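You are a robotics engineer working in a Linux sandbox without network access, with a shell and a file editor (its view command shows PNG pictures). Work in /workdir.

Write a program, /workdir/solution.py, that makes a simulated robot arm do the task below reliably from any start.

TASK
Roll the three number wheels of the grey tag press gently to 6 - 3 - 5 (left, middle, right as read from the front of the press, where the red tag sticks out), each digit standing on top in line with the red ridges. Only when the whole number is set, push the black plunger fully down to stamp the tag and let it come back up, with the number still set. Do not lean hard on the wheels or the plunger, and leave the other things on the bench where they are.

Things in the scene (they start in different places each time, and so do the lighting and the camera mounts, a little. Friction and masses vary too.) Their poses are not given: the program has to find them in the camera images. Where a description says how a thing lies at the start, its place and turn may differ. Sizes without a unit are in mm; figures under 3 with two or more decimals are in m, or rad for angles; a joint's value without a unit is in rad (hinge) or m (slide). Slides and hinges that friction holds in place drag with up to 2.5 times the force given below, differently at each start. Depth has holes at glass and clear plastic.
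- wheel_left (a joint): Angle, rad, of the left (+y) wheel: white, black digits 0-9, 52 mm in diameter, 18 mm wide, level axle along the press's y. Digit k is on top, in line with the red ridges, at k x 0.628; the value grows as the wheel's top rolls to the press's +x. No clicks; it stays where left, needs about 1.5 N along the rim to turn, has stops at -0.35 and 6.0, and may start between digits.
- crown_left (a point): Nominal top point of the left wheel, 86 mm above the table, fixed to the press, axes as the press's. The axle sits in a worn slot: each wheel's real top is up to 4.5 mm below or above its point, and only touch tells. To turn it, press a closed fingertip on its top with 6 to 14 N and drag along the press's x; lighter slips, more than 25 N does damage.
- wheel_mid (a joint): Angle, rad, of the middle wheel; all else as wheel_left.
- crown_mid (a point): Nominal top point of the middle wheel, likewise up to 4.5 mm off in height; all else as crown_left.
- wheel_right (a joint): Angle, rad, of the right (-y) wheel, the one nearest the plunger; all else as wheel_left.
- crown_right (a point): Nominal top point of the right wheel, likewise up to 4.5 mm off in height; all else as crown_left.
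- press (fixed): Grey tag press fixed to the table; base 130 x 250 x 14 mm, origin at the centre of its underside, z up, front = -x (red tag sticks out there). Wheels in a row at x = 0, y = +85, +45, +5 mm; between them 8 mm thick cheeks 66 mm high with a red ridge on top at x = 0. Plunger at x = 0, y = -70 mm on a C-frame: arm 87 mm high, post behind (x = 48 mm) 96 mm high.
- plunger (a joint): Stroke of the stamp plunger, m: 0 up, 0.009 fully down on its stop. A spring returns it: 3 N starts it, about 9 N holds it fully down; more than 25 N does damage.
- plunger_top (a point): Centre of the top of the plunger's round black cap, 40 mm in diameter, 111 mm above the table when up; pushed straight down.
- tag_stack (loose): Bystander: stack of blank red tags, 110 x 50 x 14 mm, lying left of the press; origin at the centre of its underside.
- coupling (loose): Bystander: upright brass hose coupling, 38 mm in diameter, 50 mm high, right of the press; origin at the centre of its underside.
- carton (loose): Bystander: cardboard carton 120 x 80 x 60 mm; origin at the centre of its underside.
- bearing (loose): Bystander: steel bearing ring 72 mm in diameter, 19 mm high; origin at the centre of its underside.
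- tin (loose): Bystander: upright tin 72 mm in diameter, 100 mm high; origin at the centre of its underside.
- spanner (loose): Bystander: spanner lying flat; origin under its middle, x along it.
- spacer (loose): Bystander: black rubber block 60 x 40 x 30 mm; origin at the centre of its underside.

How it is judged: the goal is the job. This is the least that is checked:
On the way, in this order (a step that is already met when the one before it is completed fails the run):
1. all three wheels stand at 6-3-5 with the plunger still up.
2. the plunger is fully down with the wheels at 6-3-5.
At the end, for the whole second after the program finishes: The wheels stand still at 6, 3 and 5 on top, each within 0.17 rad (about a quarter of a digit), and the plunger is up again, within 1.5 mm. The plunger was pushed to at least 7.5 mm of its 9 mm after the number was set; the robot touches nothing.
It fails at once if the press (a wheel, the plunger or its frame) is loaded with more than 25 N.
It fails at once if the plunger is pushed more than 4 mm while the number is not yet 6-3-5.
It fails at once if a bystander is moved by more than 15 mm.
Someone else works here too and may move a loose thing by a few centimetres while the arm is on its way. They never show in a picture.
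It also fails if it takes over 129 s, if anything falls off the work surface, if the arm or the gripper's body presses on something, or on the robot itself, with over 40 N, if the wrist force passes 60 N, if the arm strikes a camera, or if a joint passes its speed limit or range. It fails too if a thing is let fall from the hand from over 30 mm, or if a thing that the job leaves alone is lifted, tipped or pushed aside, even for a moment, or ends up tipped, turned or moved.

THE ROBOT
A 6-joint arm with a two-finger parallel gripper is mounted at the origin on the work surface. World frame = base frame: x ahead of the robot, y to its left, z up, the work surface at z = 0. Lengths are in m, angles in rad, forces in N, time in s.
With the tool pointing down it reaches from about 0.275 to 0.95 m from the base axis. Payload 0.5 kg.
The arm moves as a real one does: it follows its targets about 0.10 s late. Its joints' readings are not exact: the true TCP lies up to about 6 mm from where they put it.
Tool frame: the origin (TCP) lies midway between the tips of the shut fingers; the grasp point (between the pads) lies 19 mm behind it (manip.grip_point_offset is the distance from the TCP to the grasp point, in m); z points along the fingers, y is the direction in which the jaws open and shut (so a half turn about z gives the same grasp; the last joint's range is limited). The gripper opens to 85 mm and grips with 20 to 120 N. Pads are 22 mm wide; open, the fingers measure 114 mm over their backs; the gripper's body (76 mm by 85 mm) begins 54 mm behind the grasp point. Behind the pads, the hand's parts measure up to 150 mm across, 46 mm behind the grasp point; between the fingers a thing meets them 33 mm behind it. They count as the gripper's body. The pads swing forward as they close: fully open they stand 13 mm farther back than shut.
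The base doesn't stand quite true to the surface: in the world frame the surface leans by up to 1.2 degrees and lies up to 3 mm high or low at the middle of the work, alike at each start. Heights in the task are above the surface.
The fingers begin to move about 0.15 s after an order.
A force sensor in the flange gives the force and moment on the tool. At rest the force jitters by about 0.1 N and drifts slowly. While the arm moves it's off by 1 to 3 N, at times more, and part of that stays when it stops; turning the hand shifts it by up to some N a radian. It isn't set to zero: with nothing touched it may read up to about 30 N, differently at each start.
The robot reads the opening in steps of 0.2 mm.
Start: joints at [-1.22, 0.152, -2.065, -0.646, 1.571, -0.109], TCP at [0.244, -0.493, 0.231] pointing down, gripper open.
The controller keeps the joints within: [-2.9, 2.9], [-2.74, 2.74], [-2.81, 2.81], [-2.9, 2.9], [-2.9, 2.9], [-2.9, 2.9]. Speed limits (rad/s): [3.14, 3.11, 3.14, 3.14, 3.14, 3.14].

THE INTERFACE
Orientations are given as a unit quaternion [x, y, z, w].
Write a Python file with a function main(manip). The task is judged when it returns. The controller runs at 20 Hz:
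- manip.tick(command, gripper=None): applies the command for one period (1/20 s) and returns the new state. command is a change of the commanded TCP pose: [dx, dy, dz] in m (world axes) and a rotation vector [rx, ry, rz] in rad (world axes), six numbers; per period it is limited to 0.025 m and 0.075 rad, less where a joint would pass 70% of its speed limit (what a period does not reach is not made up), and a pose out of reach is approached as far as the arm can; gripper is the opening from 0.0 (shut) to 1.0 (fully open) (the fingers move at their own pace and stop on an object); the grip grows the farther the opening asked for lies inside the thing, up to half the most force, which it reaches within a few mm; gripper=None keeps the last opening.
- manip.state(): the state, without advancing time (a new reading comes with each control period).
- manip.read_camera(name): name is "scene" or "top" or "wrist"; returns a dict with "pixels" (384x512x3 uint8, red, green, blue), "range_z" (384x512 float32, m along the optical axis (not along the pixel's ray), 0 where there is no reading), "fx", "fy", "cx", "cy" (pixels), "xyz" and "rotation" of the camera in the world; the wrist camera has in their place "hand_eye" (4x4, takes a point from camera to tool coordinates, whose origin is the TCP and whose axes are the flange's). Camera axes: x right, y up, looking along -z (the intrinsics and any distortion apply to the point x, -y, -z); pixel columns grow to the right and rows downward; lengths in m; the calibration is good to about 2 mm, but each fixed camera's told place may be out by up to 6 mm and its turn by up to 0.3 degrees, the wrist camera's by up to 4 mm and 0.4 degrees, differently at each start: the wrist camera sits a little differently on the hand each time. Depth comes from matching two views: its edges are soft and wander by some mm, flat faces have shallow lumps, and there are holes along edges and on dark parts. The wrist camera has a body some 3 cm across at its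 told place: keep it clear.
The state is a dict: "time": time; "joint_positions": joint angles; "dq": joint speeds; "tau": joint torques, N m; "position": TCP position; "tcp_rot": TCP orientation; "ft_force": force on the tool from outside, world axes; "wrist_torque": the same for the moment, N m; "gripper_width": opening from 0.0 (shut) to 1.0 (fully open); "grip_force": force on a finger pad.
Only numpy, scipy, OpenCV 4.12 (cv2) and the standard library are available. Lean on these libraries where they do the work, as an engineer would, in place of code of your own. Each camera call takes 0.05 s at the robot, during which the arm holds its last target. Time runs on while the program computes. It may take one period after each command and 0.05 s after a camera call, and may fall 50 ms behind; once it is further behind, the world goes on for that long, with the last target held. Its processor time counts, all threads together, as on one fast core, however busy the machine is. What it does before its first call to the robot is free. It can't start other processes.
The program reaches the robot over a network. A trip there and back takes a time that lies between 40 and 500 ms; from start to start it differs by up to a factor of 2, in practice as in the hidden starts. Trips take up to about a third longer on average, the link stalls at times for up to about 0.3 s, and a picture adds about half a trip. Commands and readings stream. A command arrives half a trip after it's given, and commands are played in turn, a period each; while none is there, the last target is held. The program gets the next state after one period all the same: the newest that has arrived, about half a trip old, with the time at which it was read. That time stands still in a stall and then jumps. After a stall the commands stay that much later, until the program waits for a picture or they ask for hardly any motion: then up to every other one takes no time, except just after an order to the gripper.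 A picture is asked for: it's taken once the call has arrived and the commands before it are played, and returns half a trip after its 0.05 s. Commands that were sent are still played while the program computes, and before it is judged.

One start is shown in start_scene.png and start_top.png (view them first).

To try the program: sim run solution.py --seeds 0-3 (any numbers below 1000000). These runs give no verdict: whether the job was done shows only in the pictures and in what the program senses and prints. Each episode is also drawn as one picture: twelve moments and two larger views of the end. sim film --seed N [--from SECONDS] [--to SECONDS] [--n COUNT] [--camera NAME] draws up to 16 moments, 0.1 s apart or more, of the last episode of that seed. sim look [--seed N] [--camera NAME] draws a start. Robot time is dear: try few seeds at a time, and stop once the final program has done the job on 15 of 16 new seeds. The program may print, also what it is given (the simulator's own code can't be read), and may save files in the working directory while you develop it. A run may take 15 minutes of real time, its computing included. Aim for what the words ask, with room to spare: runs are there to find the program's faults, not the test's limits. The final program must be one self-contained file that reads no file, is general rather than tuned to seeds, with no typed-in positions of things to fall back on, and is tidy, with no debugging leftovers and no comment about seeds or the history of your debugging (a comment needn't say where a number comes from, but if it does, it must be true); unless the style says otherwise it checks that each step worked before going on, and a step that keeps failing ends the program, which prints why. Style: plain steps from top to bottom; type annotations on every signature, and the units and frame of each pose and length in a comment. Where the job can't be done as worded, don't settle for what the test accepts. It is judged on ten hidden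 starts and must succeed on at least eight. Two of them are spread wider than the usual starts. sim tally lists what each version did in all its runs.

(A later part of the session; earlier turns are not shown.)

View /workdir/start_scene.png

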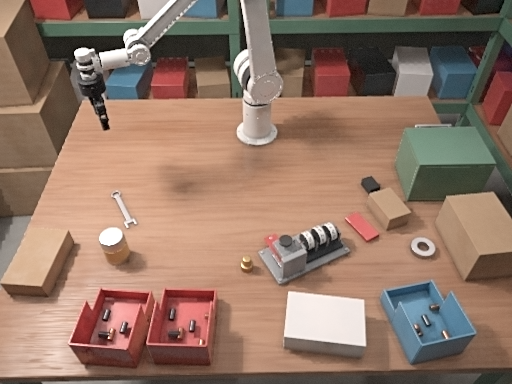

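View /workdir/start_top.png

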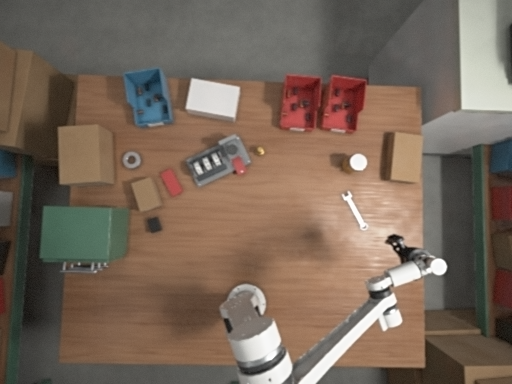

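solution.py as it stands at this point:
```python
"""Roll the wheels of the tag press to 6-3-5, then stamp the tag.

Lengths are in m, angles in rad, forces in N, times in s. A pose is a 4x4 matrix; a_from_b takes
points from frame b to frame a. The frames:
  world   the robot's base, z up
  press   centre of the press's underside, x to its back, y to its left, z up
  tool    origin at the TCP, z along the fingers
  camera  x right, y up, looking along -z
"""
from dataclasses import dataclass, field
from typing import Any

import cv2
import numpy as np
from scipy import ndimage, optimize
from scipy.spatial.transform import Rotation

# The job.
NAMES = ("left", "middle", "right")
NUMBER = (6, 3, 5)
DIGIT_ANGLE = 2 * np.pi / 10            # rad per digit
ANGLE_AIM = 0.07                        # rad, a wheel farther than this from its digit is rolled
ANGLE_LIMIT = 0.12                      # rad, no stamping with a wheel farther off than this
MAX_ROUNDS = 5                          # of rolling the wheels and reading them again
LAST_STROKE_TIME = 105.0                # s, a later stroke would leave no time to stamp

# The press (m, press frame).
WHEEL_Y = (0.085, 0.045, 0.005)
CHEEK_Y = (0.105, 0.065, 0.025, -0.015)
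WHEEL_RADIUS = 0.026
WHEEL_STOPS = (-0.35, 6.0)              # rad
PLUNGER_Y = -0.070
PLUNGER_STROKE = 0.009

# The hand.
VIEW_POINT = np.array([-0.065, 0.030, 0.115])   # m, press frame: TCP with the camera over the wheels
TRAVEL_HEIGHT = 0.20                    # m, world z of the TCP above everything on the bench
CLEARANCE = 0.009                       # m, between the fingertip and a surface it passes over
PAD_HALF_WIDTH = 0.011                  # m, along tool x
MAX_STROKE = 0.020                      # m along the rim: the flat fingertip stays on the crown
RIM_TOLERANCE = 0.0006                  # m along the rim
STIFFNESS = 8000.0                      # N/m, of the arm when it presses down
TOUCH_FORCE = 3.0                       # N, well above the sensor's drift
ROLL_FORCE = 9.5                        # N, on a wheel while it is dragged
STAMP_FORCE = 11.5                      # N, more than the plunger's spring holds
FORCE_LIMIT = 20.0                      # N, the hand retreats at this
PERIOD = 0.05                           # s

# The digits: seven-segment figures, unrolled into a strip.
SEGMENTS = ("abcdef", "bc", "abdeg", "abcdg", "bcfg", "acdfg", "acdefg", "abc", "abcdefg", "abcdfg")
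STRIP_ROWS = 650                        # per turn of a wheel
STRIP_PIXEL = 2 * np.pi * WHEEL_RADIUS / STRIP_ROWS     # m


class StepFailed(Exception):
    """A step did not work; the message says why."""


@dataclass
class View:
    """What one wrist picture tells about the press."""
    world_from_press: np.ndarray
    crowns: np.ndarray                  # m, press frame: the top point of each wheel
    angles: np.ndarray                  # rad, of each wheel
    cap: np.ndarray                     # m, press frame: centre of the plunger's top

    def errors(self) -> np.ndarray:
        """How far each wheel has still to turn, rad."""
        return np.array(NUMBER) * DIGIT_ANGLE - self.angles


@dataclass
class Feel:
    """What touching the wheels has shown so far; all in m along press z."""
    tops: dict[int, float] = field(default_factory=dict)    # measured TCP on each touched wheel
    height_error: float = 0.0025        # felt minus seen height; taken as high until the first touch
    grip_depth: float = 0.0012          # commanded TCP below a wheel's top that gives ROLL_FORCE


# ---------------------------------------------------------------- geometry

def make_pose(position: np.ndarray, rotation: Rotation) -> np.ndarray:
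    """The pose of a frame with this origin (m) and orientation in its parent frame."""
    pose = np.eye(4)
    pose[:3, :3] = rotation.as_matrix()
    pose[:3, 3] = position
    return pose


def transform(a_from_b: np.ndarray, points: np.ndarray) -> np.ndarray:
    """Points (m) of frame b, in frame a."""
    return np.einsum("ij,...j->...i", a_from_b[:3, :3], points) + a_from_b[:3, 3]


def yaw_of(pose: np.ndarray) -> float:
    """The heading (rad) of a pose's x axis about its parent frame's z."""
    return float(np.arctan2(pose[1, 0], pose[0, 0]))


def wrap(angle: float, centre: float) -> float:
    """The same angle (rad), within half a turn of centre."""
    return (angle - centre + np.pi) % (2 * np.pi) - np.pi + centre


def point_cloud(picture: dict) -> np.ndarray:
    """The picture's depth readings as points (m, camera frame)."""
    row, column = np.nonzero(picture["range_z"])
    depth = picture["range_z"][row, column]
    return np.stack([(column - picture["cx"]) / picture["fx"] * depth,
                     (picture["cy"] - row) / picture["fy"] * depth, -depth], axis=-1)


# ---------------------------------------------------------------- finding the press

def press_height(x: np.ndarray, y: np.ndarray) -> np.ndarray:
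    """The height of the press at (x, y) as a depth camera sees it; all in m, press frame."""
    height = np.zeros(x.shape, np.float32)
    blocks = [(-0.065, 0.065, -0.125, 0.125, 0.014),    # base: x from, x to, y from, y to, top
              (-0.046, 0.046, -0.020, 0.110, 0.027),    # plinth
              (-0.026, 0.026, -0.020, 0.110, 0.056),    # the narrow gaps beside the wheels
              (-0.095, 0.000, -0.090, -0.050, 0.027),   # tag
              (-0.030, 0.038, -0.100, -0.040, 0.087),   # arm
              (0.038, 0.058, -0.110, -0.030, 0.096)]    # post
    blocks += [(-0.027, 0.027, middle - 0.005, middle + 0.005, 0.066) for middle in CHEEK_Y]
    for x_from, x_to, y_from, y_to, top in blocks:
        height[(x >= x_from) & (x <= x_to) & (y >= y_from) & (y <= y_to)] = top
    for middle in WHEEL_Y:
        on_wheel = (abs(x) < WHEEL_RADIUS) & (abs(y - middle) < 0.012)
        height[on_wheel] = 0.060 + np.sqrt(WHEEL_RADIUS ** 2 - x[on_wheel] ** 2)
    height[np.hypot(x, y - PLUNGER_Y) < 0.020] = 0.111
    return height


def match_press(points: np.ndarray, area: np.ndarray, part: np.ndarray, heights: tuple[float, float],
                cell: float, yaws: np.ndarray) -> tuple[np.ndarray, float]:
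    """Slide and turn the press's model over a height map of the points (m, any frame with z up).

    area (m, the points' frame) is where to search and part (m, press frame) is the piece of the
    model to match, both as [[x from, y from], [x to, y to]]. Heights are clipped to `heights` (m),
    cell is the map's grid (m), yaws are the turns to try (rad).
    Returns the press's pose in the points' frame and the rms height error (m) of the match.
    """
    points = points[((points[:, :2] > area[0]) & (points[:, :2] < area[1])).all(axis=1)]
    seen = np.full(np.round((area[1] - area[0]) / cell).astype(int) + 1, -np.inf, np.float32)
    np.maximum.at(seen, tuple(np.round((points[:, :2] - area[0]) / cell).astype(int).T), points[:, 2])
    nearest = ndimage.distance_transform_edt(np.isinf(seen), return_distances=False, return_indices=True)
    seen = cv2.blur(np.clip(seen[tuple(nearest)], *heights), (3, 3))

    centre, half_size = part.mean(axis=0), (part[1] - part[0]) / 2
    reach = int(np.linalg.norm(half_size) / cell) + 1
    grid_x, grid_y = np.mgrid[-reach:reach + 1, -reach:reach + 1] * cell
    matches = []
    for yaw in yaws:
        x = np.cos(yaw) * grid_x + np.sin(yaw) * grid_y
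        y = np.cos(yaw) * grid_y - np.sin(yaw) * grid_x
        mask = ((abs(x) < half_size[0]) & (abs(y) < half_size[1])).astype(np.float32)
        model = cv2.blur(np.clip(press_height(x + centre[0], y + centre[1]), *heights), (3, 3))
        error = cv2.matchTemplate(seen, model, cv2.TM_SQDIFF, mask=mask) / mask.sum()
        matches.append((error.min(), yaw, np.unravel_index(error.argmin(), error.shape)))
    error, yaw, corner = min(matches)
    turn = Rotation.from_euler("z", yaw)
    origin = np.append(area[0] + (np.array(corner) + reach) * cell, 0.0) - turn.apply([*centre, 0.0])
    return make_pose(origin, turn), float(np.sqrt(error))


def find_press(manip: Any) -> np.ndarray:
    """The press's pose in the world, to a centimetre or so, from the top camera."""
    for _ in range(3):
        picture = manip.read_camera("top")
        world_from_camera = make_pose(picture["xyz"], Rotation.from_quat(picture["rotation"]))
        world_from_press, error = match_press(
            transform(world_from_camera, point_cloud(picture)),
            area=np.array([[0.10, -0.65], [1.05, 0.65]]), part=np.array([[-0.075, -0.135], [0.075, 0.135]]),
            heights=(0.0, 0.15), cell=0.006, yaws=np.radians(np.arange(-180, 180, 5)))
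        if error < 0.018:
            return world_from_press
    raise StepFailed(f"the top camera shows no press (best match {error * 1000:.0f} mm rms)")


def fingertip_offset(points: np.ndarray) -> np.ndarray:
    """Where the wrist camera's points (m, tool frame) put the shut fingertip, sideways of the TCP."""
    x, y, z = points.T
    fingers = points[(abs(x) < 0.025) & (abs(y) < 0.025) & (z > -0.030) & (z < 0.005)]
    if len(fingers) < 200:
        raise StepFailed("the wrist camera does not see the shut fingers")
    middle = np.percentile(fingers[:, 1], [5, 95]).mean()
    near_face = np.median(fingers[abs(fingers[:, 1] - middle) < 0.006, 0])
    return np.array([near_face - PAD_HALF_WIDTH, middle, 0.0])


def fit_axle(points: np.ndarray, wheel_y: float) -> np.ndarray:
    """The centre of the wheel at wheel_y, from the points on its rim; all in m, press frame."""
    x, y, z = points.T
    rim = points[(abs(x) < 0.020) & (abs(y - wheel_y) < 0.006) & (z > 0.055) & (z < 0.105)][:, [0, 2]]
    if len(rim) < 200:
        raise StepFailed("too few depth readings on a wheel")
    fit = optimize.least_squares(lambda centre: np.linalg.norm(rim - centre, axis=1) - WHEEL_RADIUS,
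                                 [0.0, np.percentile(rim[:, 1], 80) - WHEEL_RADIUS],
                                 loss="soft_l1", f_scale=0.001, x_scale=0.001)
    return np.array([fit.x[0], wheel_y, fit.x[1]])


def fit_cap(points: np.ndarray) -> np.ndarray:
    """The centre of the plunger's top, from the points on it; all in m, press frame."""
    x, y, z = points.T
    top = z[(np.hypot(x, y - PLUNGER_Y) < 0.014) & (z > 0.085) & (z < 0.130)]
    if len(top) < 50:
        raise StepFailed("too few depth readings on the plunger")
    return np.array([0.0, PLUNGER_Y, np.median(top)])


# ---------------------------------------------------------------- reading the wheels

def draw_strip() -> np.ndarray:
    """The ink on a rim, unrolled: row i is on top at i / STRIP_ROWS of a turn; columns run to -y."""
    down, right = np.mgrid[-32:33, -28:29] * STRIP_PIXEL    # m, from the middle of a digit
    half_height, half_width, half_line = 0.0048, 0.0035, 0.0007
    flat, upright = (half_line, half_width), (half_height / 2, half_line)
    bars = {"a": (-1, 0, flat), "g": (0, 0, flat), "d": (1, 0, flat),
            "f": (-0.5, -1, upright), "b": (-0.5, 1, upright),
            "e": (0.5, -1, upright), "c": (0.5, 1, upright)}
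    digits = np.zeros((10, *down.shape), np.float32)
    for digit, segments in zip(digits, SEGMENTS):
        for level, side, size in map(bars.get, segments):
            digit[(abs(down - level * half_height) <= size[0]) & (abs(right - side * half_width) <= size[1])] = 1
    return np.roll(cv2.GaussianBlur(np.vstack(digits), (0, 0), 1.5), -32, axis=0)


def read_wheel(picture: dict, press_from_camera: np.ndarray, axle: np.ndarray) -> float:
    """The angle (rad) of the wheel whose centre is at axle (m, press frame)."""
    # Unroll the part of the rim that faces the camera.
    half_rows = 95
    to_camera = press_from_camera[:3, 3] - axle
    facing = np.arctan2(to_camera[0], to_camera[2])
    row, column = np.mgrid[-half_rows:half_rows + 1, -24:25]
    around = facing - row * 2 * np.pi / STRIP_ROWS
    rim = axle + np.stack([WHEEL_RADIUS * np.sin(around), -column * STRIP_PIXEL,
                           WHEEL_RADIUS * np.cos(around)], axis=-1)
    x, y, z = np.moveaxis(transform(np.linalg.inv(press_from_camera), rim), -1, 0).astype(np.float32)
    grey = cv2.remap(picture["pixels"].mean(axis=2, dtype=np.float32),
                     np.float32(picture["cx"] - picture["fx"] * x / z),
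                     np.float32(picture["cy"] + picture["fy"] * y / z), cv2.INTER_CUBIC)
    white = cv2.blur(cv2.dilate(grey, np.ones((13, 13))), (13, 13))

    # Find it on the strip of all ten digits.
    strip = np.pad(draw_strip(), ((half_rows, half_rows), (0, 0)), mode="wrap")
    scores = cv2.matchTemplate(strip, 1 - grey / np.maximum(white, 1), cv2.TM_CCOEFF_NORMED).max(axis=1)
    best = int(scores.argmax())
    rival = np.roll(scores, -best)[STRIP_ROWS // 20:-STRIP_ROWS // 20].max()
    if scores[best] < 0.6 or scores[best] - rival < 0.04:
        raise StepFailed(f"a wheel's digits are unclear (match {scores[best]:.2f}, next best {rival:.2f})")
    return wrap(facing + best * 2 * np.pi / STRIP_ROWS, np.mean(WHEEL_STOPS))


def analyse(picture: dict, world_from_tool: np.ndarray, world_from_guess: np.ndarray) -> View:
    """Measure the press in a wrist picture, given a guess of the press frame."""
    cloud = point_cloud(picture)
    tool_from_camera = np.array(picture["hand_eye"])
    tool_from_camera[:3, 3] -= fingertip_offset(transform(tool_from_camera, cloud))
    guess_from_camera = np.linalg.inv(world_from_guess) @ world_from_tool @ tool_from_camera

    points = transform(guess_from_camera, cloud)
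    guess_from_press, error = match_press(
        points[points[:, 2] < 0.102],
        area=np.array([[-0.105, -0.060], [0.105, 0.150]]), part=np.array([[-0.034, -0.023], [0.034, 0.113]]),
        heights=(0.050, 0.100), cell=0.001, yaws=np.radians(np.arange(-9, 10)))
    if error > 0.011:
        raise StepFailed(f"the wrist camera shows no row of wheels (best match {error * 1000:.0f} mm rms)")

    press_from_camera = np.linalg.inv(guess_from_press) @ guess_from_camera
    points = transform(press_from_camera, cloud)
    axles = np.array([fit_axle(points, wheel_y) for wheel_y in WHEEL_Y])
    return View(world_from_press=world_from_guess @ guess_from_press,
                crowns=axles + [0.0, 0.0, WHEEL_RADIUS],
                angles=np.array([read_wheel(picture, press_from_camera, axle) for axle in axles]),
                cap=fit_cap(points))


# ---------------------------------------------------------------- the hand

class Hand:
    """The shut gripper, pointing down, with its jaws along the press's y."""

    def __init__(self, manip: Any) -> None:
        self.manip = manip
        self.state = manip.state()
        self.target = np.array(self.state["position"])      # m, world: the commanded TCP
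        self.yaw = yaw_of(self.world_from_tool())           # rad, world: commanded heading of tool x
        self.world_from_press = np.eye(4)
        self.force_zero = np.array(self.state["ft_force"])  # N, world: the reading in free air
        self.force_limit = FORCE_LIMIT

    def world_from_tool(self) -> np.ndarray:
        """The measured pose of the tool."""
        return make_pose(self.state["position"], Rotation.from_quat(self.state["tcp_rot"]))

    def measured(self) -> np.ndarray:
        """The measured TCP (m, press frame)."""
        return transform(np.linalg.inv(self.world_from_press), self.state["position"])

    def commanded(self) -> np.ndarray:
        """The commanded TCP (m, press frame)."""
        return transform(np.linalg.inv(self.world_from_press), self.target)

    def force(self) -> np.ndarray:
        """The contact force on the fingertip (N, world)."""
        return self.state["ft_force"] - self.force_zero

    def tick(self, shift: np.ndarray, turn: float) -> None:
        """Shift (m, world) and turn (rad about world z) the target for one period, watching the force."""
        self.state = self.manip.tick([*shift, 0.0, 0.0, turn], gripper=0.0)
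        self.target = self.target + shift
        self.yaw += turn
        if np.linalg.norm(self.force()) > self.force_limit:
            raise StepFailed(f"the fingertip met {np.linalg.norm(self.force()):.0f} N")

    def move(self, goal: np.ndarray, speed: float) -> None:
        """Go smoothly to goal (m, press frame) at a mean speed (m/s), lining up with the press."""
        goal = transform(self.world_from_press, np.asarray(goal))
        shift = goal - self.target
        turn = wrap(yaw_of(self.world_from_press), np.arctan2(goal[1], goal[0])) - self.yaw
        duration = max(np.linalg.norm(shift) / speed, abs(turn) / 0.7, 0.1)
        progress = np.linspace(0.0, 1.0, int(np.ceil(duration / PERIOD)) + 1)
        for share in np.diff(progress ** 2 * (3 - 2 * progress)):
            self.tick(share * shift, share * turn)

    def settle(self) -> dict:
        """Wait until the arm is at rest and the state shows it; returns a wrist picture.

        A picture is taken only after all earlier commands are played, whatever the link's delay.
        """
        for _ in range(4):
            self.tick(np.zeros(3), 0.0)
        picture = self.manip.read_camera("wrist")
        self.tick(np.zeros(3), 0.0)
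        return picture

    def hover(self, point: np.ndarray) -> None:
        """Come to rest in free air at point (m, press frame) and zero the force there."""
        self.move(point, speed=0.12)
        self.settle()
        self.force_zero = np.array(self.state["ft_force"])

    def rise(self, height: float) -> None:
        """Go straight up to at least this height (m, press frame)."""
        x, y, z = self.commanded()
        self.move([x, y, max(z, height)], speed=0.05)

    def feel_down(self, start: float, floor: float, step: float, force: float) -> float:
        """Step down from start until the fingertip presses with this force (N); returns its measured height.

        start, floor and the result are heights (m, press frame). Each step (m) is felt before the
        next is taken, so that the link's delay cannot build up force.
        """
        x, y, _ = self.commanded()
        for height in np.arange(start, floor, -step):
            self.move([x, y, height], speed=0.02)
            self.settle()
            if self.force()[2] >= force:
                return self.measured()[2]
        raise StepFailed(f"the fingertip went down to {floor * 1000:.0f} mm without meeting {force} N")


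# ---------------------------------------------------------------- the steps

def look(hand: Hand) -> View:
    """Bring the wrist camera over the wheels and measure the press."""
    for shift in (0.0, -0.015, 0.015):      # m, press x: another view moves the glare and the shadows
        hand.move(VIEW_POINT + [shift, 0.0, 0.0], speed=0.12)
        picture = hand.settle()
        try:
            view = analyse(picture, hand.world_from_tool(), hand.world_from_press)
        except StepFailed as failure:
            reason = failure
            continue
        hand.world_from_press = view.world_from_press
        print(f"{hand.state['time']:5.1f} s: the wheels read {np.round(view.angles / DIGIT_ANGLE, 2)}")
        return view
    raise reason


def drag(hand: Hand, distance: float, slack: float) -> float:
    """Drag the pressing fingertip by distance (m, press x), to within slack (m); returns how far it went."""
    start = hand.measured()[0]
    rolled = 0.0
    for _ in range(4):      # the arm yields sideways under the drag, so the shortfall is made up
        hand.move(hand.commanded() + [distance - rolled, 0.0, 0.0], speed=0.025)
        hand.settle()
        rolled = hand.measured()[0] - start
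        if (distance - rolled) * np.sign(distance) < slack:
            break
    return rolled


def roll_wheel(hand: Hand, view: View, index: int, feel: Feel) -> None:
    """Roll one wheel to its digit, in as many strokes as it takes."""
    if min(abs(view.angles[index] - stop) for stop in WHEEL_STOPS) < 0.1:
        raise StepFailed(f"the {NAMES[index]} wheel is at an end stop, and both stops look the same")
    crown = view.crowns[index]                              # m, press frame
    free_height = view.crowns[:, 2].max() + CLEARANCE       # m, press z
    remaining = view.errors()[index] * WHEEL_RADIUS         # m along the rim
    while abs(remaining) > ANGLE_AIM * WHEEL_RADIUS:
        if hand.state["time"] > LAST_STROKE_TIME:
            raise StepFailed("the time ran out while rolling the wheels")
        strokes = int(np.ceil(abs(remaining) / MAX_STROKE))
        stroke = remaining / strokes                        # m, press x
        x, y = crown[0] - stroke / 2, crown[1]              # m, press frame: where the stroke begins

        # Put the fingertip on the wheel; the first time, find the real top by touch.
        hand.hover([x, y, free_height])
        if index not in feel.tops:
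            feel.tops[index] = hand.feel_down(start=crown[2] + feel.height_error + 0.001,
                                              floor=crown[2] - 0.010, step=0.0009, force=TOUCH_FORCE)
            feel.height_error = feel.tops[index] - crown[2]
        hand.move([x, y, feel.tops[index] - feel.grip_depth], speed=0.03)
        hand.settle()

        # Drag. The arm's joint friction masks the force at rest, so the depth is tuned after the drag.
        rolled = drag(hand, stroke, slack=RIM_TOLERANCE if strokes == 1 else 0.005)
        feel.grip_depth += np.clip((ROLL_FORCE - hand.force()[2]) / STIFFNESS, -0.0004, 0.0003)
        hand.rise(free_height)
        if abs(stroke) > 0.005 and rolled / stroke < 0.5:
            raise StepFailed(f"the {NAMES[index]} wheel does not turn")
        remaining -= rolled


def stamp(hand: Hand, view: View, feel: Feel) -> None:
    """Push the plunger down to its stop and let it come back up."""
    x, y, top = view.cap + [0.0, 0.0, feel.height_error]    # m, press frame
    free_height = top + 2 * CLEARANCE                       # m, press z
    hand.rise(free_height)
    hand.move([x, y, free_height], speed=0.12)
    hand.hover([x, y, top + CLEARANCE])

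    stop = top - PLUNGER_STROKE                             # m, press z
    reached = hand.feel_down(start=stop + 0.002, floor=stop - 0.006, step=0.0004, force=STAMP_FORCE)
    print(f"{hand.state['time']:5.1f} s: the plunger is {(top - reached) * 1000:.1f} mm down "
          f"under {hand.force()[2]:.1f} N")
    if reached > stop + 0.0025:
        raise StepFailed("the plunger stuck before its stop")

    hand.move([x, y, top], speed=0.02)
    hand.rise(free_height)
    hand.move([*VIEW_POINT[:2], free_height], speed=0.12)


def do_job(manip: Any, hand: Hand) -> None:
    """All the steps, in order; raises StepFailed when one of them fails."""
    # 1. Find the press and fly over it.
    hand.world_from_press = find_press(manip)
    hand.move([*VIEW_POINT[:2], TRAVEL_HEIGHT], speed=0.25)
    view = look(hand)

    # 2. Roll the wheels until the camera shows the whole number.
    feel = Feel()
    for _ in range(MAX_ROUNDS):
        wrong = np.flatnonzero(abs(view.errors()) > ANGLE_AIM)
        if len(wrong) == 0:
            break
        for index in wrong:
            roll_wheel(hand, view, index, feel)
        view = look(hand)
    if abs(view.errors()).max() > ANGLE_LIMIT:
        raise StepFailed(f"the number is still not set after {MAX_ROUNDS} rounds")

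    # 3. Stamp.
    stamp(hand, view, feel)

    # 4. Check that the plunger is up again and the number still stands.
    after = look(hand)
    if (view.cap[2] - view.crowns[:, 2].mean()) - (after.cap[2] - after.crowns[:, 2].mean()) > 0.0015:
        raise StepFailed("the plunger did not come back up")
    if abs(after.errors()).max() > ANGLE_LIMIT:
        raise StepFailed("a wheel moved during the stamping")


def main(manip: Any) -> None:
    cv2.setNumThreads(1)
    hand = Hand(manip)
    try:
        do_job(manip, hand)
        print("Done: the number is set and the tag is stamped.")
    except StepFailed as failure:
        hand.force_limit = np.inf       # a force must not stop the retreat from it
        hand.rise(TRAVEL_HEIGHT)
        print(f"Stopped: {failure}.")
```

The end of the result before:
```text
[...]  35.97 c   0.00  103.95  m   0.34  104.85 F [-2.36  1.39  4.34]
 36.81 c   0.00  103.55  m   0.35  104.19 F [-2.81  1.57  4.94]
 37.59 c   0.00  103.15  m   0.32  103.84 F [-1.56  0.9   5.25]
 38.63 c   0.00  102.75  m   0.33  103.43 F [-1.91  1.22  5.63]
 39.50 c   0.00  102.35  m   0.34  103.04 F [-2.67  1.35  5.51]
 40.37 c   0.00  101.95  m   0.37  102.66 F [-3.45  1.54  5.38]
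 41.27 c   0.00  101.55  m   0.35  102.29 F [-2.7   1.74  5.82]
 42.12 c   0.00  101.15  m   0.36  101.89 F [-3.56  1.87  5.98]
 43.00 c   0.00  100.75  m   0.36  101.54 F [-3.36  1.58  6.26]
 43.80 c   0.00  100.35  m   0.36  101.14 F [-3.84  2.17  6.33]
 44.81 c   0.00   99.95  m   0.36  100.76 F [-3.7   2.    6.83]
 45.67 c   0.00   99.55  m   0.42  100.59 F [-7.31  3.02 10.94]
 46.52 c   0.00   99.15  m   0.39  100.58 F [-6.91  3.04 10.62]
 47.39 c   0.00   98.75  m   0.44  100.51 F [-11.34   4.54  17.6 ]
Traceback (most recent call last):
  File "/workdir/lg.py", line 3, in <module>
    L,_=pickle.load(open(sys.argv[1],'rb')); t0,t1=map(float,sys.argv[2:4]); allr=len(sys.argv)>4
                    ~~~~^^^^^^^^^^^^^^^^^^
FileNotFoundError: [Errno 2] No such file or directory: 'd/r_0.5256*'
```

```bash
cd /workdir; python3 - <<'E'
s=open('solution.py').read()
def sub(a,b):
    global s
    assert s.count(a)==1,a
    s=s.replace(a,b)
def between(a,b,new):
    global s
    i,j=s.index(a),s.index(b); s=s[:i]+new+s[j:]
between("STIFFNESS =","FORCE_LIMIT =","""TOUCH_FORCE = 3.0                       # N, well above the sensor's drift
ROLL_FORCE = 10.0                       # N, on a wheel while it is dragged
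GRIP_DEPTHS = (0.0007, 0.0018)          # m, least and most the TCP is commanded below a wheel's top
GRIP_GAIN = 0.00006                     # m of that depth per N missing from ROLL_FORCE
STAMP_FORCE = 9.0                       # N, holds the plunger fully down
""")
sub("grip_depth: float = 0.0012 ","grip_depth: float = 0.0010 ")
between("    def feel_down(","# ---------------------------------------------------------------- the steps",'''    def feel_down(self, start: float, floor: float, step: float, force: float, give: float = np.inf) -> float:
        """Step down until the fingertip presses with force (N) and sinks by at most give (m) a step.

        start, floor and the result, the fingertip's measured height, are in m along press z. Each
        step (m) is felt before the next is taken, so that the link's delay cannot build up force.
        """
        x, y, _ = self.commanded()
        for height in np.arange(start, floor, -step):
            before = self.measured()[2]
            self.move([x, y, height], speed=0.02)
            self.settle()
            if self.force()[2] >= force and before - self.measured()[2] <= give:
                return self.measured()[2]
        raise StepFailed(f"the fingertip went down to {floor * 1000:.0f} mm without meeting {force} N")


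''')
sub("""        feel.grip_depth += np.clip((ROLL_FORCE - hand.force()[2]) / STIFFNESS, -0.0004, 0.0003)
""","""        feel.grip_depth = np.clip(feel.grip_depth + GRIP_GAIN * (ROLL_FORCE - hand.force()[2]), *GRIP_DEPTHS)
""")
sub("start=stop + 0.002, floor=stop - 0.006, step=0.0004, force=STAMP_FORCE)","start=stop + 0.001, floor=stop - 0.006, step=0.0003, force=STAMP_FORCE, give=0.0002)")
sub("floor=crown[2] - 0.010, step=0.0009","floor=crown[2] - 0.010, step=0.0008")
open('solution.py','w').write(s)
E
rm d/r_*; cat solution.py wrap.txt > dev.py; sim run dev.py --seeds 2-7
```

```text
seed 2: ran (52.09 s, 1.87 s of it while the program computed)
  peaks (forces smoothed over 0.04 s; joint_speed as a share of its limit): {'wrist_N': 15.08, 'joint_speed': 0.25}
  printed:
       match 10.4 [ 0.58 -0.08] -15
       match 4.8 [-0.013  0.   ] -2
       crowns [87.4 83.5 85.1] 109.0
      4.6 s: the wheels read [4.42 5.   5.08]
       press 6.6-12.2 F 0.0->8.6 max 8.6 z 88.4
       drag 12.9 got 11.9 Fz 8.4..10.5 |F| 10.9 end 10.0 lead 1.01 t 14.4
       drag 13.9 got 13.9 Fz 1.1..12.0 |F| 14.6 end 11.5 lead 0.96 t 18.9
       press 20.2-24.2 F 0.0->7.1 max 7.1 z 84.4
       drag -16.3 got -13.3 Fz 6.8..13.3 |F| 13.7 end 12.1 lead 0.80 t 26.6
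       drag -19.3 got -19.4 Fz 4.2..9.7 |F| 11.7 end 8.5 lead 0.58 t 31.6
     33.2 s: the wheels read [6.   2.93 5.05]
       press 35.6-47.1 F 0.0->10.5 max 10.5 z 100.6
     47.1 s: the plunger is 9.9 mm down under 10.5 N
     50.1 s: the wheels read [6.   2.93 5.04]
    Done: the number is set and the tag is stamped.
seed 3: ran (59.62 s, 1.71 s of it while the program computed)
  peaks (forces smoothed over 0.04 s; joint_speed as a share of its limit): {'wrist_N': 15.29, 'joint_speed': 0.25}
  printed:
       match 9.0 [ 0.592 -0.068] 15
       match 6.1 [-0.007  0.006] -1
       crowns [91.1 88.1 88.7] 110.9
      4.7 s: the wheels read [4.37 4.18 4.09]
       press 6.9-15.6 F 0.0->4.8 max 4.8 z 89.1
       drag 13.3 got 12.6 Fz 6.2..13.4 |F| 14.0 end 11.8 lead 0.94 t 18.0
       drag 14.1 got 14.1 Fz 4.8..12.0 |F| 14.8 end 11.6 lead 0.84 t 22.8
       press 24.1-28.5 F 0.0->6.8 max 6.8 z 86.2
       drag -19.3 got -19.7 Fz 6.8..11.2 |F| 12.4 end 9.8 lead 0.55 t 32.1
       press 33.6-37.0 F 0.0->3.9 max 3.9 z 87.2
       drag 14.8 got 14.8 Fz 4.6..14.8 |F| 15.4 end 12.0 lead 0.68 t 40.3
     42.1 s: the wheels read [6.01 2.99 5.01]
       press 44.7-54.9 F 0.0->12.3 max 12.3 z 100.8
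     54.9 s: the plunger is 9.1 mm down under 12.3 N
     57.9 s: the wheels read [6.   2.98 5.  ]
    Done: the number is set and the tag is stamped.
seed 4: ran (41.8 s, 1.98 s of it while the program computed)
  peaks (forces smoothed over 0.04 s; joint_speed as a share of its limit): {'wrist_N': 13.26, 'joint_speed': 0.29}
  printed:
       match 8.0 [0.532 0.112] 15
       match 4.8 [0.001 0.   ] 1
       crowns [83.3 86.1 83.8] 106.9
      5.3 s: the wheels read [4.95 4.29 4.94]
       press 7.3-10.3 F 0.0->6.2 max 6.2 z 86.4
       drag 17.1 got 17.1 Fz 6.1..12.9 |F| 13.7 end 10.1 lead 0.99 t 13.5
       press 14.9-18.5 F 0.0->8.3 max 8.3 z 89.4
       drag -10.6 got -7.9 Fz 7.8..12.3 |F| 12.6 end 11.4 lead 0.92 t 20.7
       drag -13.2 got -13.2 Fz 1.8..8.5 |F| 9.7 end 7.0 lead 0.88 t 24.9
     26.5 s: the wheels read [6.03 3.02 4.95]
       press 29.2-37.2 F 0.0->10.4 max 10.4 z 101.5
     37.2 s: the plunger is 8.7 mm down under 10.4 N
     40.1 s: the wheels read [6.03 3.02 4.96]
    Done: the number is set and the tag is stamped.
seed 5: ran (55.31 s, 1.91 s of it while the program computed)
  peaks (forces smoothed over 0.04 s; joint_speed as a share of its limit): {'wrist_N': 13.13, 'joint_speed': 0.3}
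  printed:
       match 8.8 [0.544 0.124] 5
       match 4.5 [-0.005  0.003] -4
       crowns [83.5 82.5 82.4] 108.6
      5.5 s: the wheels read [4.03 4.17 6.32]
       press 7.6-11.3 F 0.0->3.1 max 3.1 z 85.4
       drag 16.1 got 15.4 Fz 5.5..12.8 |F| 13.1 end 10.4 lead 0.92 t 13.6
       drag 16.8 got 16.8 Fz 1.5..5.9 |F| 7.6 end 5.9 lead 0.95 t 17.3
       press 18.6-22.2 F 0.0->5.6 max 5.6 z 84.3
       drag -19.1 got -19.5 Fz 5.6..10.4 |F| 10.9 end 10.1 lead 0.92 t 25.6
       press 26.9-30.7 F 0.0->7.0 max 7.0 z 84.2
       drag -10.8 got -7.7 Fz 6.6..12.3 |F| 12.8 end 11.8 lead 1.11 t 32.8
       drag -13.9 got -13.9 Fz 4.5..8.0 |F| 10.3 end 6.3 lead 1.07 t 37.2
     38.9 s: the wheels read [5.92 2.99 5.04]
       press 41.3-50.6 F 0.0->10.5 max 10.5 z 101.6
     50.6 s: the plunger is 9.4 mm down under 10.5 N
     53.5 s: the wheels read [5.93 2.99 5.03]
    Done: the number is set and the tag is stamped.
seed 6: ran (79.1 s, 1.35 s of it while the program computed)
  peaks (forces smoothed over 0.04 s; joint_speed as a share of its limit): {'wrist_N': 18.13, 'joint_speed': 0.29}
  printed:
       match 11.0 [0.49  0.034] 5
       match 5.8 [-0.002  0.002] -5
       crowns [91.4 88.2 85.6] 112.0
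      5.2 s: the wheels read [3.87 4.67 7.05]
       press 7.1-18.9 F 0.0->4.8 max 4.8 z 88.8
       drag 17.4 got 15.9 Fz 5.4..15.7 |F| 16.9 end 13.7 lead 1.04 t 21.8
       drag 18.9 got 18.9 Fz 5.4..12.1 |F| 13.1 end 9.7 lead 0.81 t 27.7
       press 29.3-33.4 F 0.0->6.2 max 8.3 z 85.8
       drag -13.6 got -10.5 Fz 6.1..9.3 |F| 9.8 end 9.3 lead 0.69 t 36.1
       drag -16.8 got -17.1 Fz 5.9..10.2 |F| 10.9 end 9.0 lead 0.55 t 42.2
       press 44.0-48.2 F 0.0->3.9 max 3.9 z 83.5
       drag -16.7 got -13.5 Fz 4.0..13.2 |F| 13.8 end 12.6 lead 0.72 t 51.0
       drag -19.9 got -20.3 Fz 5.0..7.9 |F| 8.6 end 7.1 lead 0.34 t 57.1
     59.2 s: the wheels read [5.99 3.   4.97]
       press 62.1-74.2 F 0.0->11.8 max 11.8 z 101.1
     74.2 s: the plunger is 9.4 mm down under 11.8 N
     77.4 s: the wheels read [5.99 2.99 4.95]
    Done: the number is set and the tag is stamped.
seed 7: ran (80.72 s, 1.59 s of it while the program computed)
  peaks (forces smoothed over 0.04 s; joint_speed as a share of its limit): {'wrist_N': 13.69, 'joint_speed': 0.28}
  printed:
       match 13.0 [0.574 0.076] 10
       match 4.6 [-0.002 -0.001] -2
       crowns [83.8 83.7 82. ] 111.0
      5.6 s: the wheels read [3.01 5.09 4.41]
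       press 7.5-16.8 F 0.0->8.6 max 8.6 z 83.0
       drag 16.3 got 15.3 Fz 8.5..11.1 |F| 11.9 end 10.7 lead 1.12 t 19.6
       drag 16.8 got 14.6 Fz 4.1..8.0 |F| 9.1 end 6.9 lead 1.15 t 24.1
       drag 19.0 got 19.0 Fz 4.5..10.2 |F| 11.3 end 8.4 lead 1.18 t 29.8
       press 31.4-36.2 F 0.0->8.5 max 8.5 z 83.1
       drag -17.0 got -13.4 Fz 7.9..11.4 |F| 11.8 end 10.2 lead 1.23 t 38.9
       drag -10.3 got -8.4 Fz 0.7..11.5 |F| 12.0 end 11.5 lead 1.19 t 43.2
       drag -12.3 got -12.2 Fz 5.1..8.2 |F| 8.7 end 7.6 lead 1.19 t 48.8
       press 50.4-55.2 F 0.0->5.2 max 5.2 z 81.4
       drag 9.6 got 9.5 Fz 4.9..10.8 |F| 11.1 end 10.6 lead 1.20 t 58.9
     61.0 s: the wheels read [6.01 3.   5.  ]
       press 63.7-75.9 F 0.0->10.5 max 10.5 z 101.4
     75.9 s: the plunger is 9.4 mm down under 10.5 N
     78.9 s: the wheels read [6.01 2.99 5.01]
    Done: the number is set and the tag is stamped.
seed 2 drawn, picture: /workdir/pics/film_22_2.png
seed 3 drawn, picture: /workdir/pics/film_22_3.png
seed 4 drawn, picture: /workdir/pics/film_22_4.png
seed 5 drawn, picture: /workdir/pics/film_22_5.png
seed 6 drawn, picture: /workdir/pics/film_22_6.png
seed 7 drawn, picture: /workdir/pics/film_22_7.png
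6 run
```

View /workdir/pics/film_22_6.png

```bash
cd /workdir; cat > fin.py <<'E'
import pickle,glob,cv2,numpy as np
ims=[cv2.resize(pickle.load(open(f,'rb'))[1][-1][0]['pixels'][60:220,110:510,::-1],None,fx=2,fy=2,interpolation=cv2.INTER_CUBIC) for f in sorted(glob.glob('d/r_*'))]
cv2.imwrite('m.png',np.vstack([np.hstack(ims[i:i+2]) for i in range(0,len(ims)-1,2)]))
E
python3 fin.py
```

View /workdir/m.png

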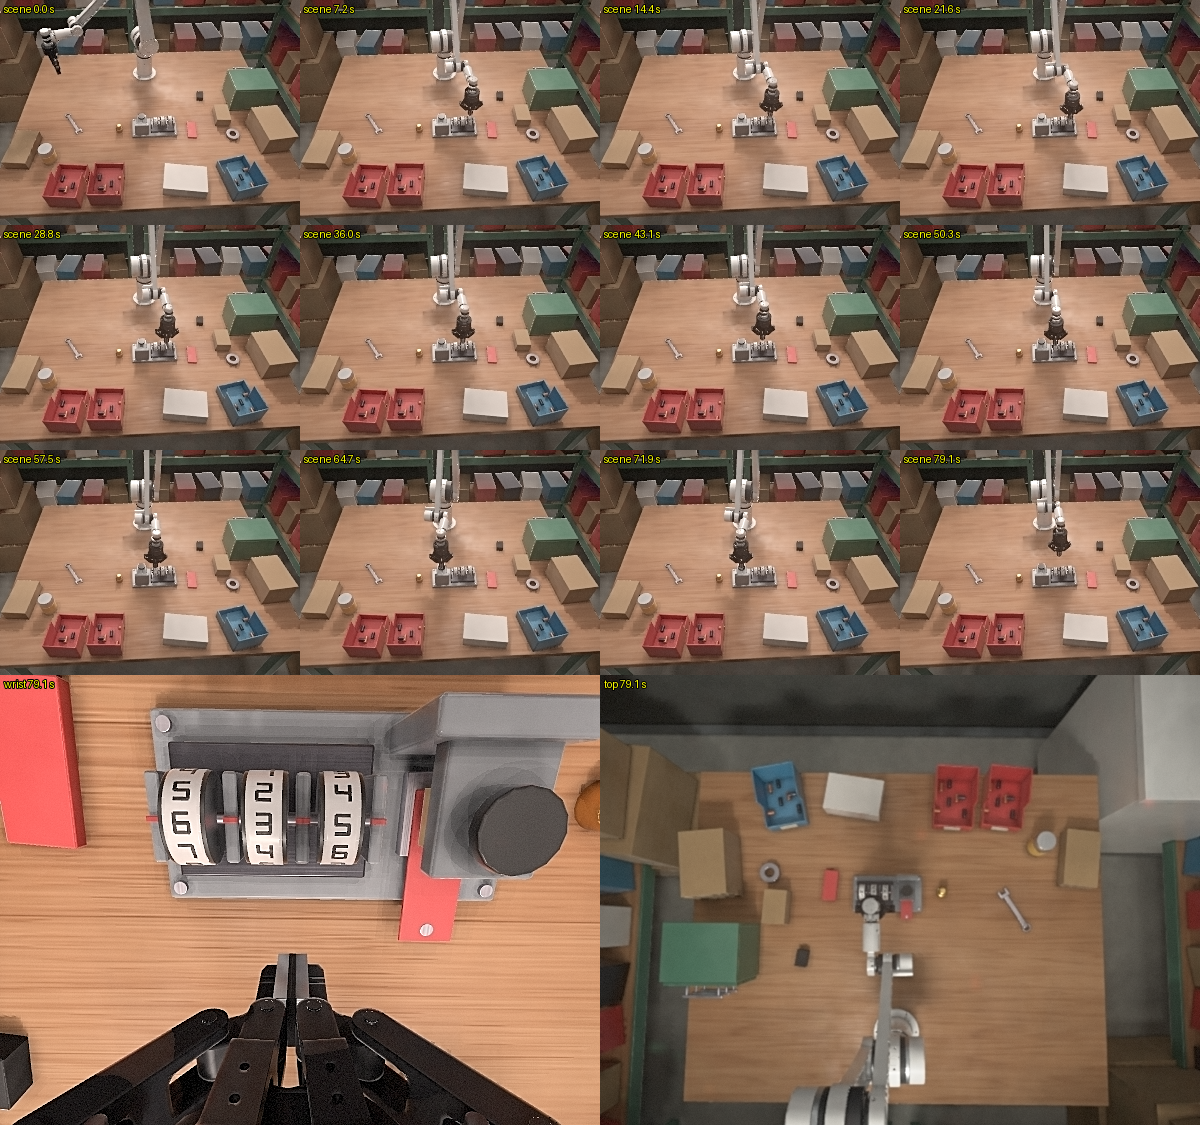

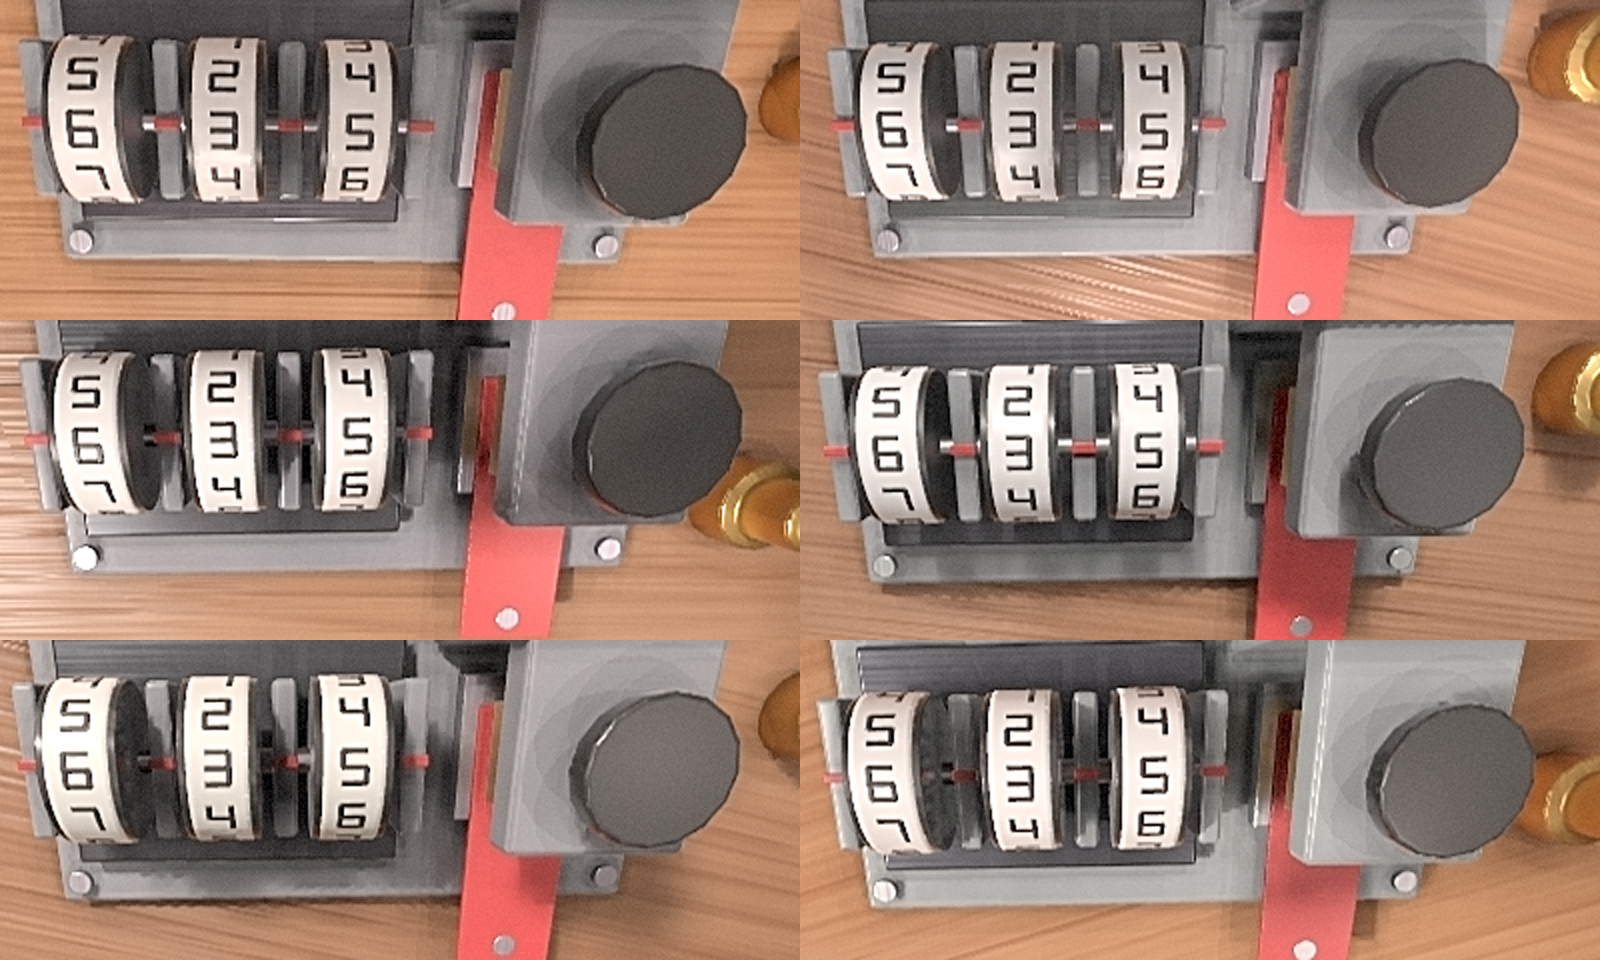

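```bash
cd /workdir; cat > tz.py <<'E'
import pickle,glob,numpy as np,solution as S,cv2
np.set_printoptions(precision=2,suppress=True,linewidth=200)
mt=cv2.matchTemplate; sc=[]
def w(a,b,m,**k):
    r=mt(a,b,m,**k)
    if not k:
        s=r.max(1); sc.append((s.max(),np.roll(s,-s.argmax())[32:-33].max()))
    return r
cv2.matchTemplate=w
for f in sorted(glob.glob('d/r_*')):
    L,P=pickle.load(open(f,'rb')); v=S.analyse(*P[0]); c=P[0][0]
    p=S.transform(c['hand_eye'],S.point_cloud(c)); o=S.fingertip_offset(p); p=p-o
    q=p[(abs(p[:,1])<.005)&(abs(p[:,0]-.011)<.002)&(p[:,2]>-.03)&(p[:,2]<.01)]
    touch=[m[2] for t,cc,m,F in L if F[2]>4 and t>7][3]
    print(o*1e3,'tipz',np.percentile(q[:,2],[90,95,99])*1e3,'bias',round((touch-v.crowns[0,2])*1e3,1))
    for a in P[1:]: S.analyse(*a)
sc=np.array(sc); print(sc.min(0),(sc[:,0]-sc[:,1]).min())
E
python3 tz.py
```

```text
[0.15 0.35 0.  ] tipz [-10.46  -9.1   -5.05] bias -2.6
[ 0.68 -0.77  0.  ] tipz [-5.29 -4.01 -1.99] bias 3.1
[3.   0.12 0.  ] tipz [-7.04 -5.21 -1.85] bias 1.8
[ 0.11 -1.92  0.  ] tipz [-9.41 -8.05 -6.6 ] bias -0.7
[ 0.6  -0.71  0.  ] tipz [-9.95 -8.41 -4.76] bias -2.0
[-2.86 -0.31  0.  ] tipz [-7.56 -6.15 -4.58] bias 1.0
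[0.89 0.69] 0.09340143
```

```bash
cd /workdir; python3 - <<'E'
s=open('solution.py').read()
def sub(a,b):
    global s
    assert s.count(a)==1,a
    s=s.replace(a,b)
def between(a,b,new):
    global s
    i,j=s.index(a),s.index(b); s=s[:i]+new+s[j:]
sub("LAST_STROKE_TIME = 105.0 ","LAST_STROKE_TIME = 100.0 ")
sub("MAX_STROKE =","PAD_SETBACK = 0.0083                    # m, along tool z: the TCP is this far past 90 % of the seen pad\nMAX_STROKE =")
between("def fingertip_offset","def fit_axle",'''def fingertip_offset(points: np.ndarray) -> np.ndarray:
    """Where the wrist camera's points put the shut fingertip: the camera's mounting error (m, tool frame)."""
    x, y, z = points.T
    fingers = (abs(x) < 0.025) & (abs(y) < 0.025) & (z > -0.030) & (z < 0.010)
    if fingers.sum() < 200:
        raise StepFailed("the wrist camera does not see the shut fingers")
    middle = np.percentile(y[fingers], [5, 95]).mean()
    pads = fingers & (abs(y - middle) < 0.005)
    near_face = np.median(x[pads])
    end = np.percentile(z[pads & (abs(x - near_face) < 0.002)], 90)
    return np.array([near_face - PAD_HALF_WIDTH, middle, end + PAD_SETBACK])


''')
sub("height_error: float = 0.0025        # felt minus seen height; taken as high until the first touch","height_error: float = 0.0           # felt minus seen height")
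sub("start=crown[2] + feel.height_error + 0.001,","start=crown[2] + feel.height_error + 0.0015,")
between("    def hover(","    def rise(",'''    def zero_force(self) -> None:
        """Come to rest in free air and zero the force there."""
        self.settle()
        self.force_zero = np.array(self.state["ft_force"])

''')
sub("""        hand.hover([x, y, free_height])
        if index not in feel.tops:
""","""        hand.move([x, y, free_height], speed=0.10)
        if index not in feel.tops:
            hand.zero_force()
""")
sub("""    hand.hover([x, y, top + CLEARANCE])
""","""    hand.move([x, y, top + CLEARANCE], speed=0.05)
    hand.zero_force()
""")
sub("start=stop + 0.001, floor=stop - 0.006, step=0.0003, force=STAMP_FORCE, give=0.0002)","start=stop + 0.0007, floor=stop - 0.006, step=0.0003,\n                             force=STAMP_FORCE, give=0.0002)")
sub("""    while abs(remaining) > ANGLE_AIM * WHEEL_RADIUS:
        if hand.state["time"] > LAST_STROKE_TIME:
            raise StepFailed("the time ran out while rolling the wheels")
""","""    while abs(remaining) > ANGLE_AIM * WHEEL_RADIUS and hand.state["time"] < LAST_STROKE_TIME:
""")
sub("if len(wrong) == 0:","""if len(wrong) == 0 or hand.state["time"] >= LAST_STROKE_TIME:""")
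sub("""f"the number is still not set after {MAX_ROUNDS} rounds\"""","""f"the number is still not set after {hand.state['time']:.0f} s of trying\"""")
sub("def move(self, goal: np.ndarray, speed","def move(self, goal: ArrayLike, speed")
sub("from scipy import ndimage","from numpy.typing import ArrayLike\nfrom scipy import ndimage")
sub("def main(manip: Any) -> None:\n",'def main(manip: Any) -> None:\n    """Do the job, or back away and say why not."""\n')
open('solution.py','w').write(s)
E
rm d/r_*; cat solution.py wrap.txt > dev.py; sim run dev.py --seeds 8-11
```

```text
seed 8: ran (65.31 s, 2.12 s of it while the program computed)
  peaks (forces smoothed over 0.04 s; joint_speed as a share of its limit): {'wrist_N': 15.98, 'joint_speed': 0.31}
  printed:
       match 7.4 [0.442 0.052] 10
       match 4.5 [-0.004  0.004] -2
       crowns [83.6 84.  87. ] 110.1
      5.6 s: the wheels read [3.25 3.98 4.79]
       press 8.0-12.8 F 0.0->5.5 max 5.5 z 84.0
       drag 15.0 got 13.4 Fz 5.3..10.1 |F| 10.6 end 10.1 lead 0.99 t 15.4
       drag 15.7 got 14.0 Fz 6.0..12.1 |F| 12.7 end 9.1 lead 1.00 t 19.0
       drag 17.4 got 17.4 Fz 6.1..11.9 |F| 12.6 end 8.5 lead 1.00 t 23.8
       press 25.5-31.3 F 0.0->10.2 max 10.2 z 84.2
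       drag -16.0 got -16.2 Fz 9.7..11.7 |F| 12.2 end 10.2 lead 1.03 t 35.0
       press 36.7-41.2 F 0.0->3.3 max 3.3 z 87.2
       drag 3.4 got 3.3 Fz 5.7..14.0 |F| 14.4 end 13.2 lead 0.95 t 44.4
     46.3 s: the wheels read [6.06 3.   5.  ]
       press 49.2-60.5 F 0.0->12.9 max 12.9 z 101.1
     60.5 s: the plunger is 9.8 mm down under 12.9 N
     63.5 s: the wheels read [6.07 2.99 5.01]
    Done: the number is set and the tag is stamped.
seed 9: ran (66.52 s, 1.86 s of it while the program computed)
  peaks (forces smoothed over 0.04 s; joint_speed as a share of its limit): {'wrist_N': 18.32, 'joint_speed': 0.27}
  printed:
       match 7.5 [0.502 0.07 ] 35
       match 5.4 [-0.012  0.002] -2
       crowns [88.3 81.8 89.6] 110.4
      5.8 s: the wheels read [3.97 4.13 3.33]
       press 8.0-13.8 F 0.0->9.6 max 9.6 z 87.9
       drag 16.5 got 15.0 Fz 9.3..15.8 |F| 17.3 end 14.8 lead 1.06 t 16.5
       drag 18.1 got 18.0 Fz 6.7..13.9 |F| 15.9 end 12.0 lead 0.75 t 21.2
       press 22.9-27.9 F 0.0->7.3 max 7.3 z 81.6
       drag -18.5 got -18.9 Fz 7.2..10.3 |F| 11.1 end 9.0 lead 0.55 t 31.8
       press 33.6-38.3 F 0.0->4.2 max 4.2 z 89.5
       drag 13.7 got 12.4 Fz 6.7..13.5 |F| 13.8 end 12.1 lead 0.65 t 40.9
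       drag 15.0 got 15.0 Fz 3.7..13.7 |F| 15.7 end 13.0 lead 0.58 t 45.2
     47.2 s: the wheels read [6.04 3.   5.01]
       press 49.9-61.7 F 0.0->9.9 max 9.9 z 101.4
     61.7 s: the plunger is 9.9 mm down under 9.9 N
     64.8 s: the wheels read [6.03 2.99 4.99]
    Done: the number is set and the tag is stamped.
seed 10: ran (66.99 s, 1.76 s of it while the program computed)
  peaks (forces smoothed over 0.04 s; joint_speed as a share of its limit): {'wrist_N': 17.36, 'joint_speed': 0.25}
  printed:
       match 10.1 [ 0.586 -0.074] -5
       match 4.8 [-0.004  0.005] -5
       crowns [86.  81.7 82.2] 108.6
      5.3 s: the wheels read [4.81 4.29 3.4 ]
       press 7.6-13.5 F 0.0->9.4 max 9.4 z 86.0
       drag 19.4 got 19.3 Fz 9.4..12.5 |F| 13.4 end 10.0 lead 1.18 t 17.4
       press 19.1-24.1 F 0.0->6.6 max 6.6 z 82.3
       drag -10.5 got -7.6 Fz 6.5..10.7 |F| 11.2 end 10.7 lead 0.90 t 26.7
       drag -13.5 got -13.4 Fz 2.3..9.8 |F| 10.6 end 9.1 lead 0.89 t 31.4
       press 33.2-38.1 F 0.0->4.3 max 4.3 z 82.9
       drag 13.1 got 11.9 Fz 7.5..15.4 |F| 15.7 end 13.3 lead 0.86 t 40.7
       drag 14.3 got 14.3 Fz 2.5..10.1 |F| 10.3 end 7.6 lead 0.77 t 45.2
     47.3 s: the wheels read [6.01 2.97 4.89]
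       press 49.9-62.1 F 0.0->13.8 max 13.8 z 100.6
     62.1 s: the plunger is 9.2 mm down under 13.8 N
     65.2 s: the wheels read [6.02 2.97 4.9 ]
    Done: the number is set and the tag is stamped.
seed 11: ran (70.89 s, 1.97 s of it while the program computed)
  peaks (forces smoothed over 0.04 s; joint_speed as a share of its limit): {'wrist_N': 16.61, 'joint_speed': 0.26}
  printed:
       match 9.7 [0.604 0.046] -20
       match 5.2 [ 0.004 -0.001] 1
       crowns [88.9 82.5 83. ] 110.5
      6.1 s: the wheels read [3.16 4.59 5.75]
       press 8.3-12.9 F 0.0->5.8 max 5.8 z 89.3
       drag 15.4 got 13.6 Fz 5.6..13.4 |F| 14.3 end 12.7 lead 0.97 t 15.6
       drag 16.3 got 14.5 Fz 0.2..12.7 |F| 16.1 end 12.7 lead 0.79 t 19.0
       drag 18.2 got 18.1 Fz 0.0..11.7 |F| 15.3 end 10.6 lead 0.57 t 23.6
       press 25.3-31.5 F 0.0->8.7 max 8.7 z 82.7
       drag -13.0 got -9.4 Fz 8.5..11.5 |F| 11.6 end 9.6 lead 0.64 t 34.0
       drag -16.6 got -16.6 Fz 1.3..6.7 |F| 8.5 end 5.9 lead 0.70 t 39.0
       press 40.7-46.9 F 0.0->8.0 max 8.0 z 83.0
       drag -12.3 got -12.3 Fz 7.9..9.9 |F| 10.2 end 8.4 lead 0.93 t 50.6
     52.5 s: the wheels read [5.98 3.08 5.03]
       press 55.3-65.9 F 0.0->10.4 max 10.4 z 101.3
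     65.9 s: the plunger is 9.2 mm down under 10.4 N
     69.0 s: the wheels read [5.98 3.07 5.03]
    Done: the number is set and the tag is stamped.
seed 8 drawn, picture: /workdir/pics/film_26_8.png
seed 9 drawn, picture: /workdir/pics/film_26_9.png
seed 10 drawn, picture: /workdir/pics/film_26_10.png
seed 11 drawn, picture: /workdir/pics/film_26_11.png
4 run
```

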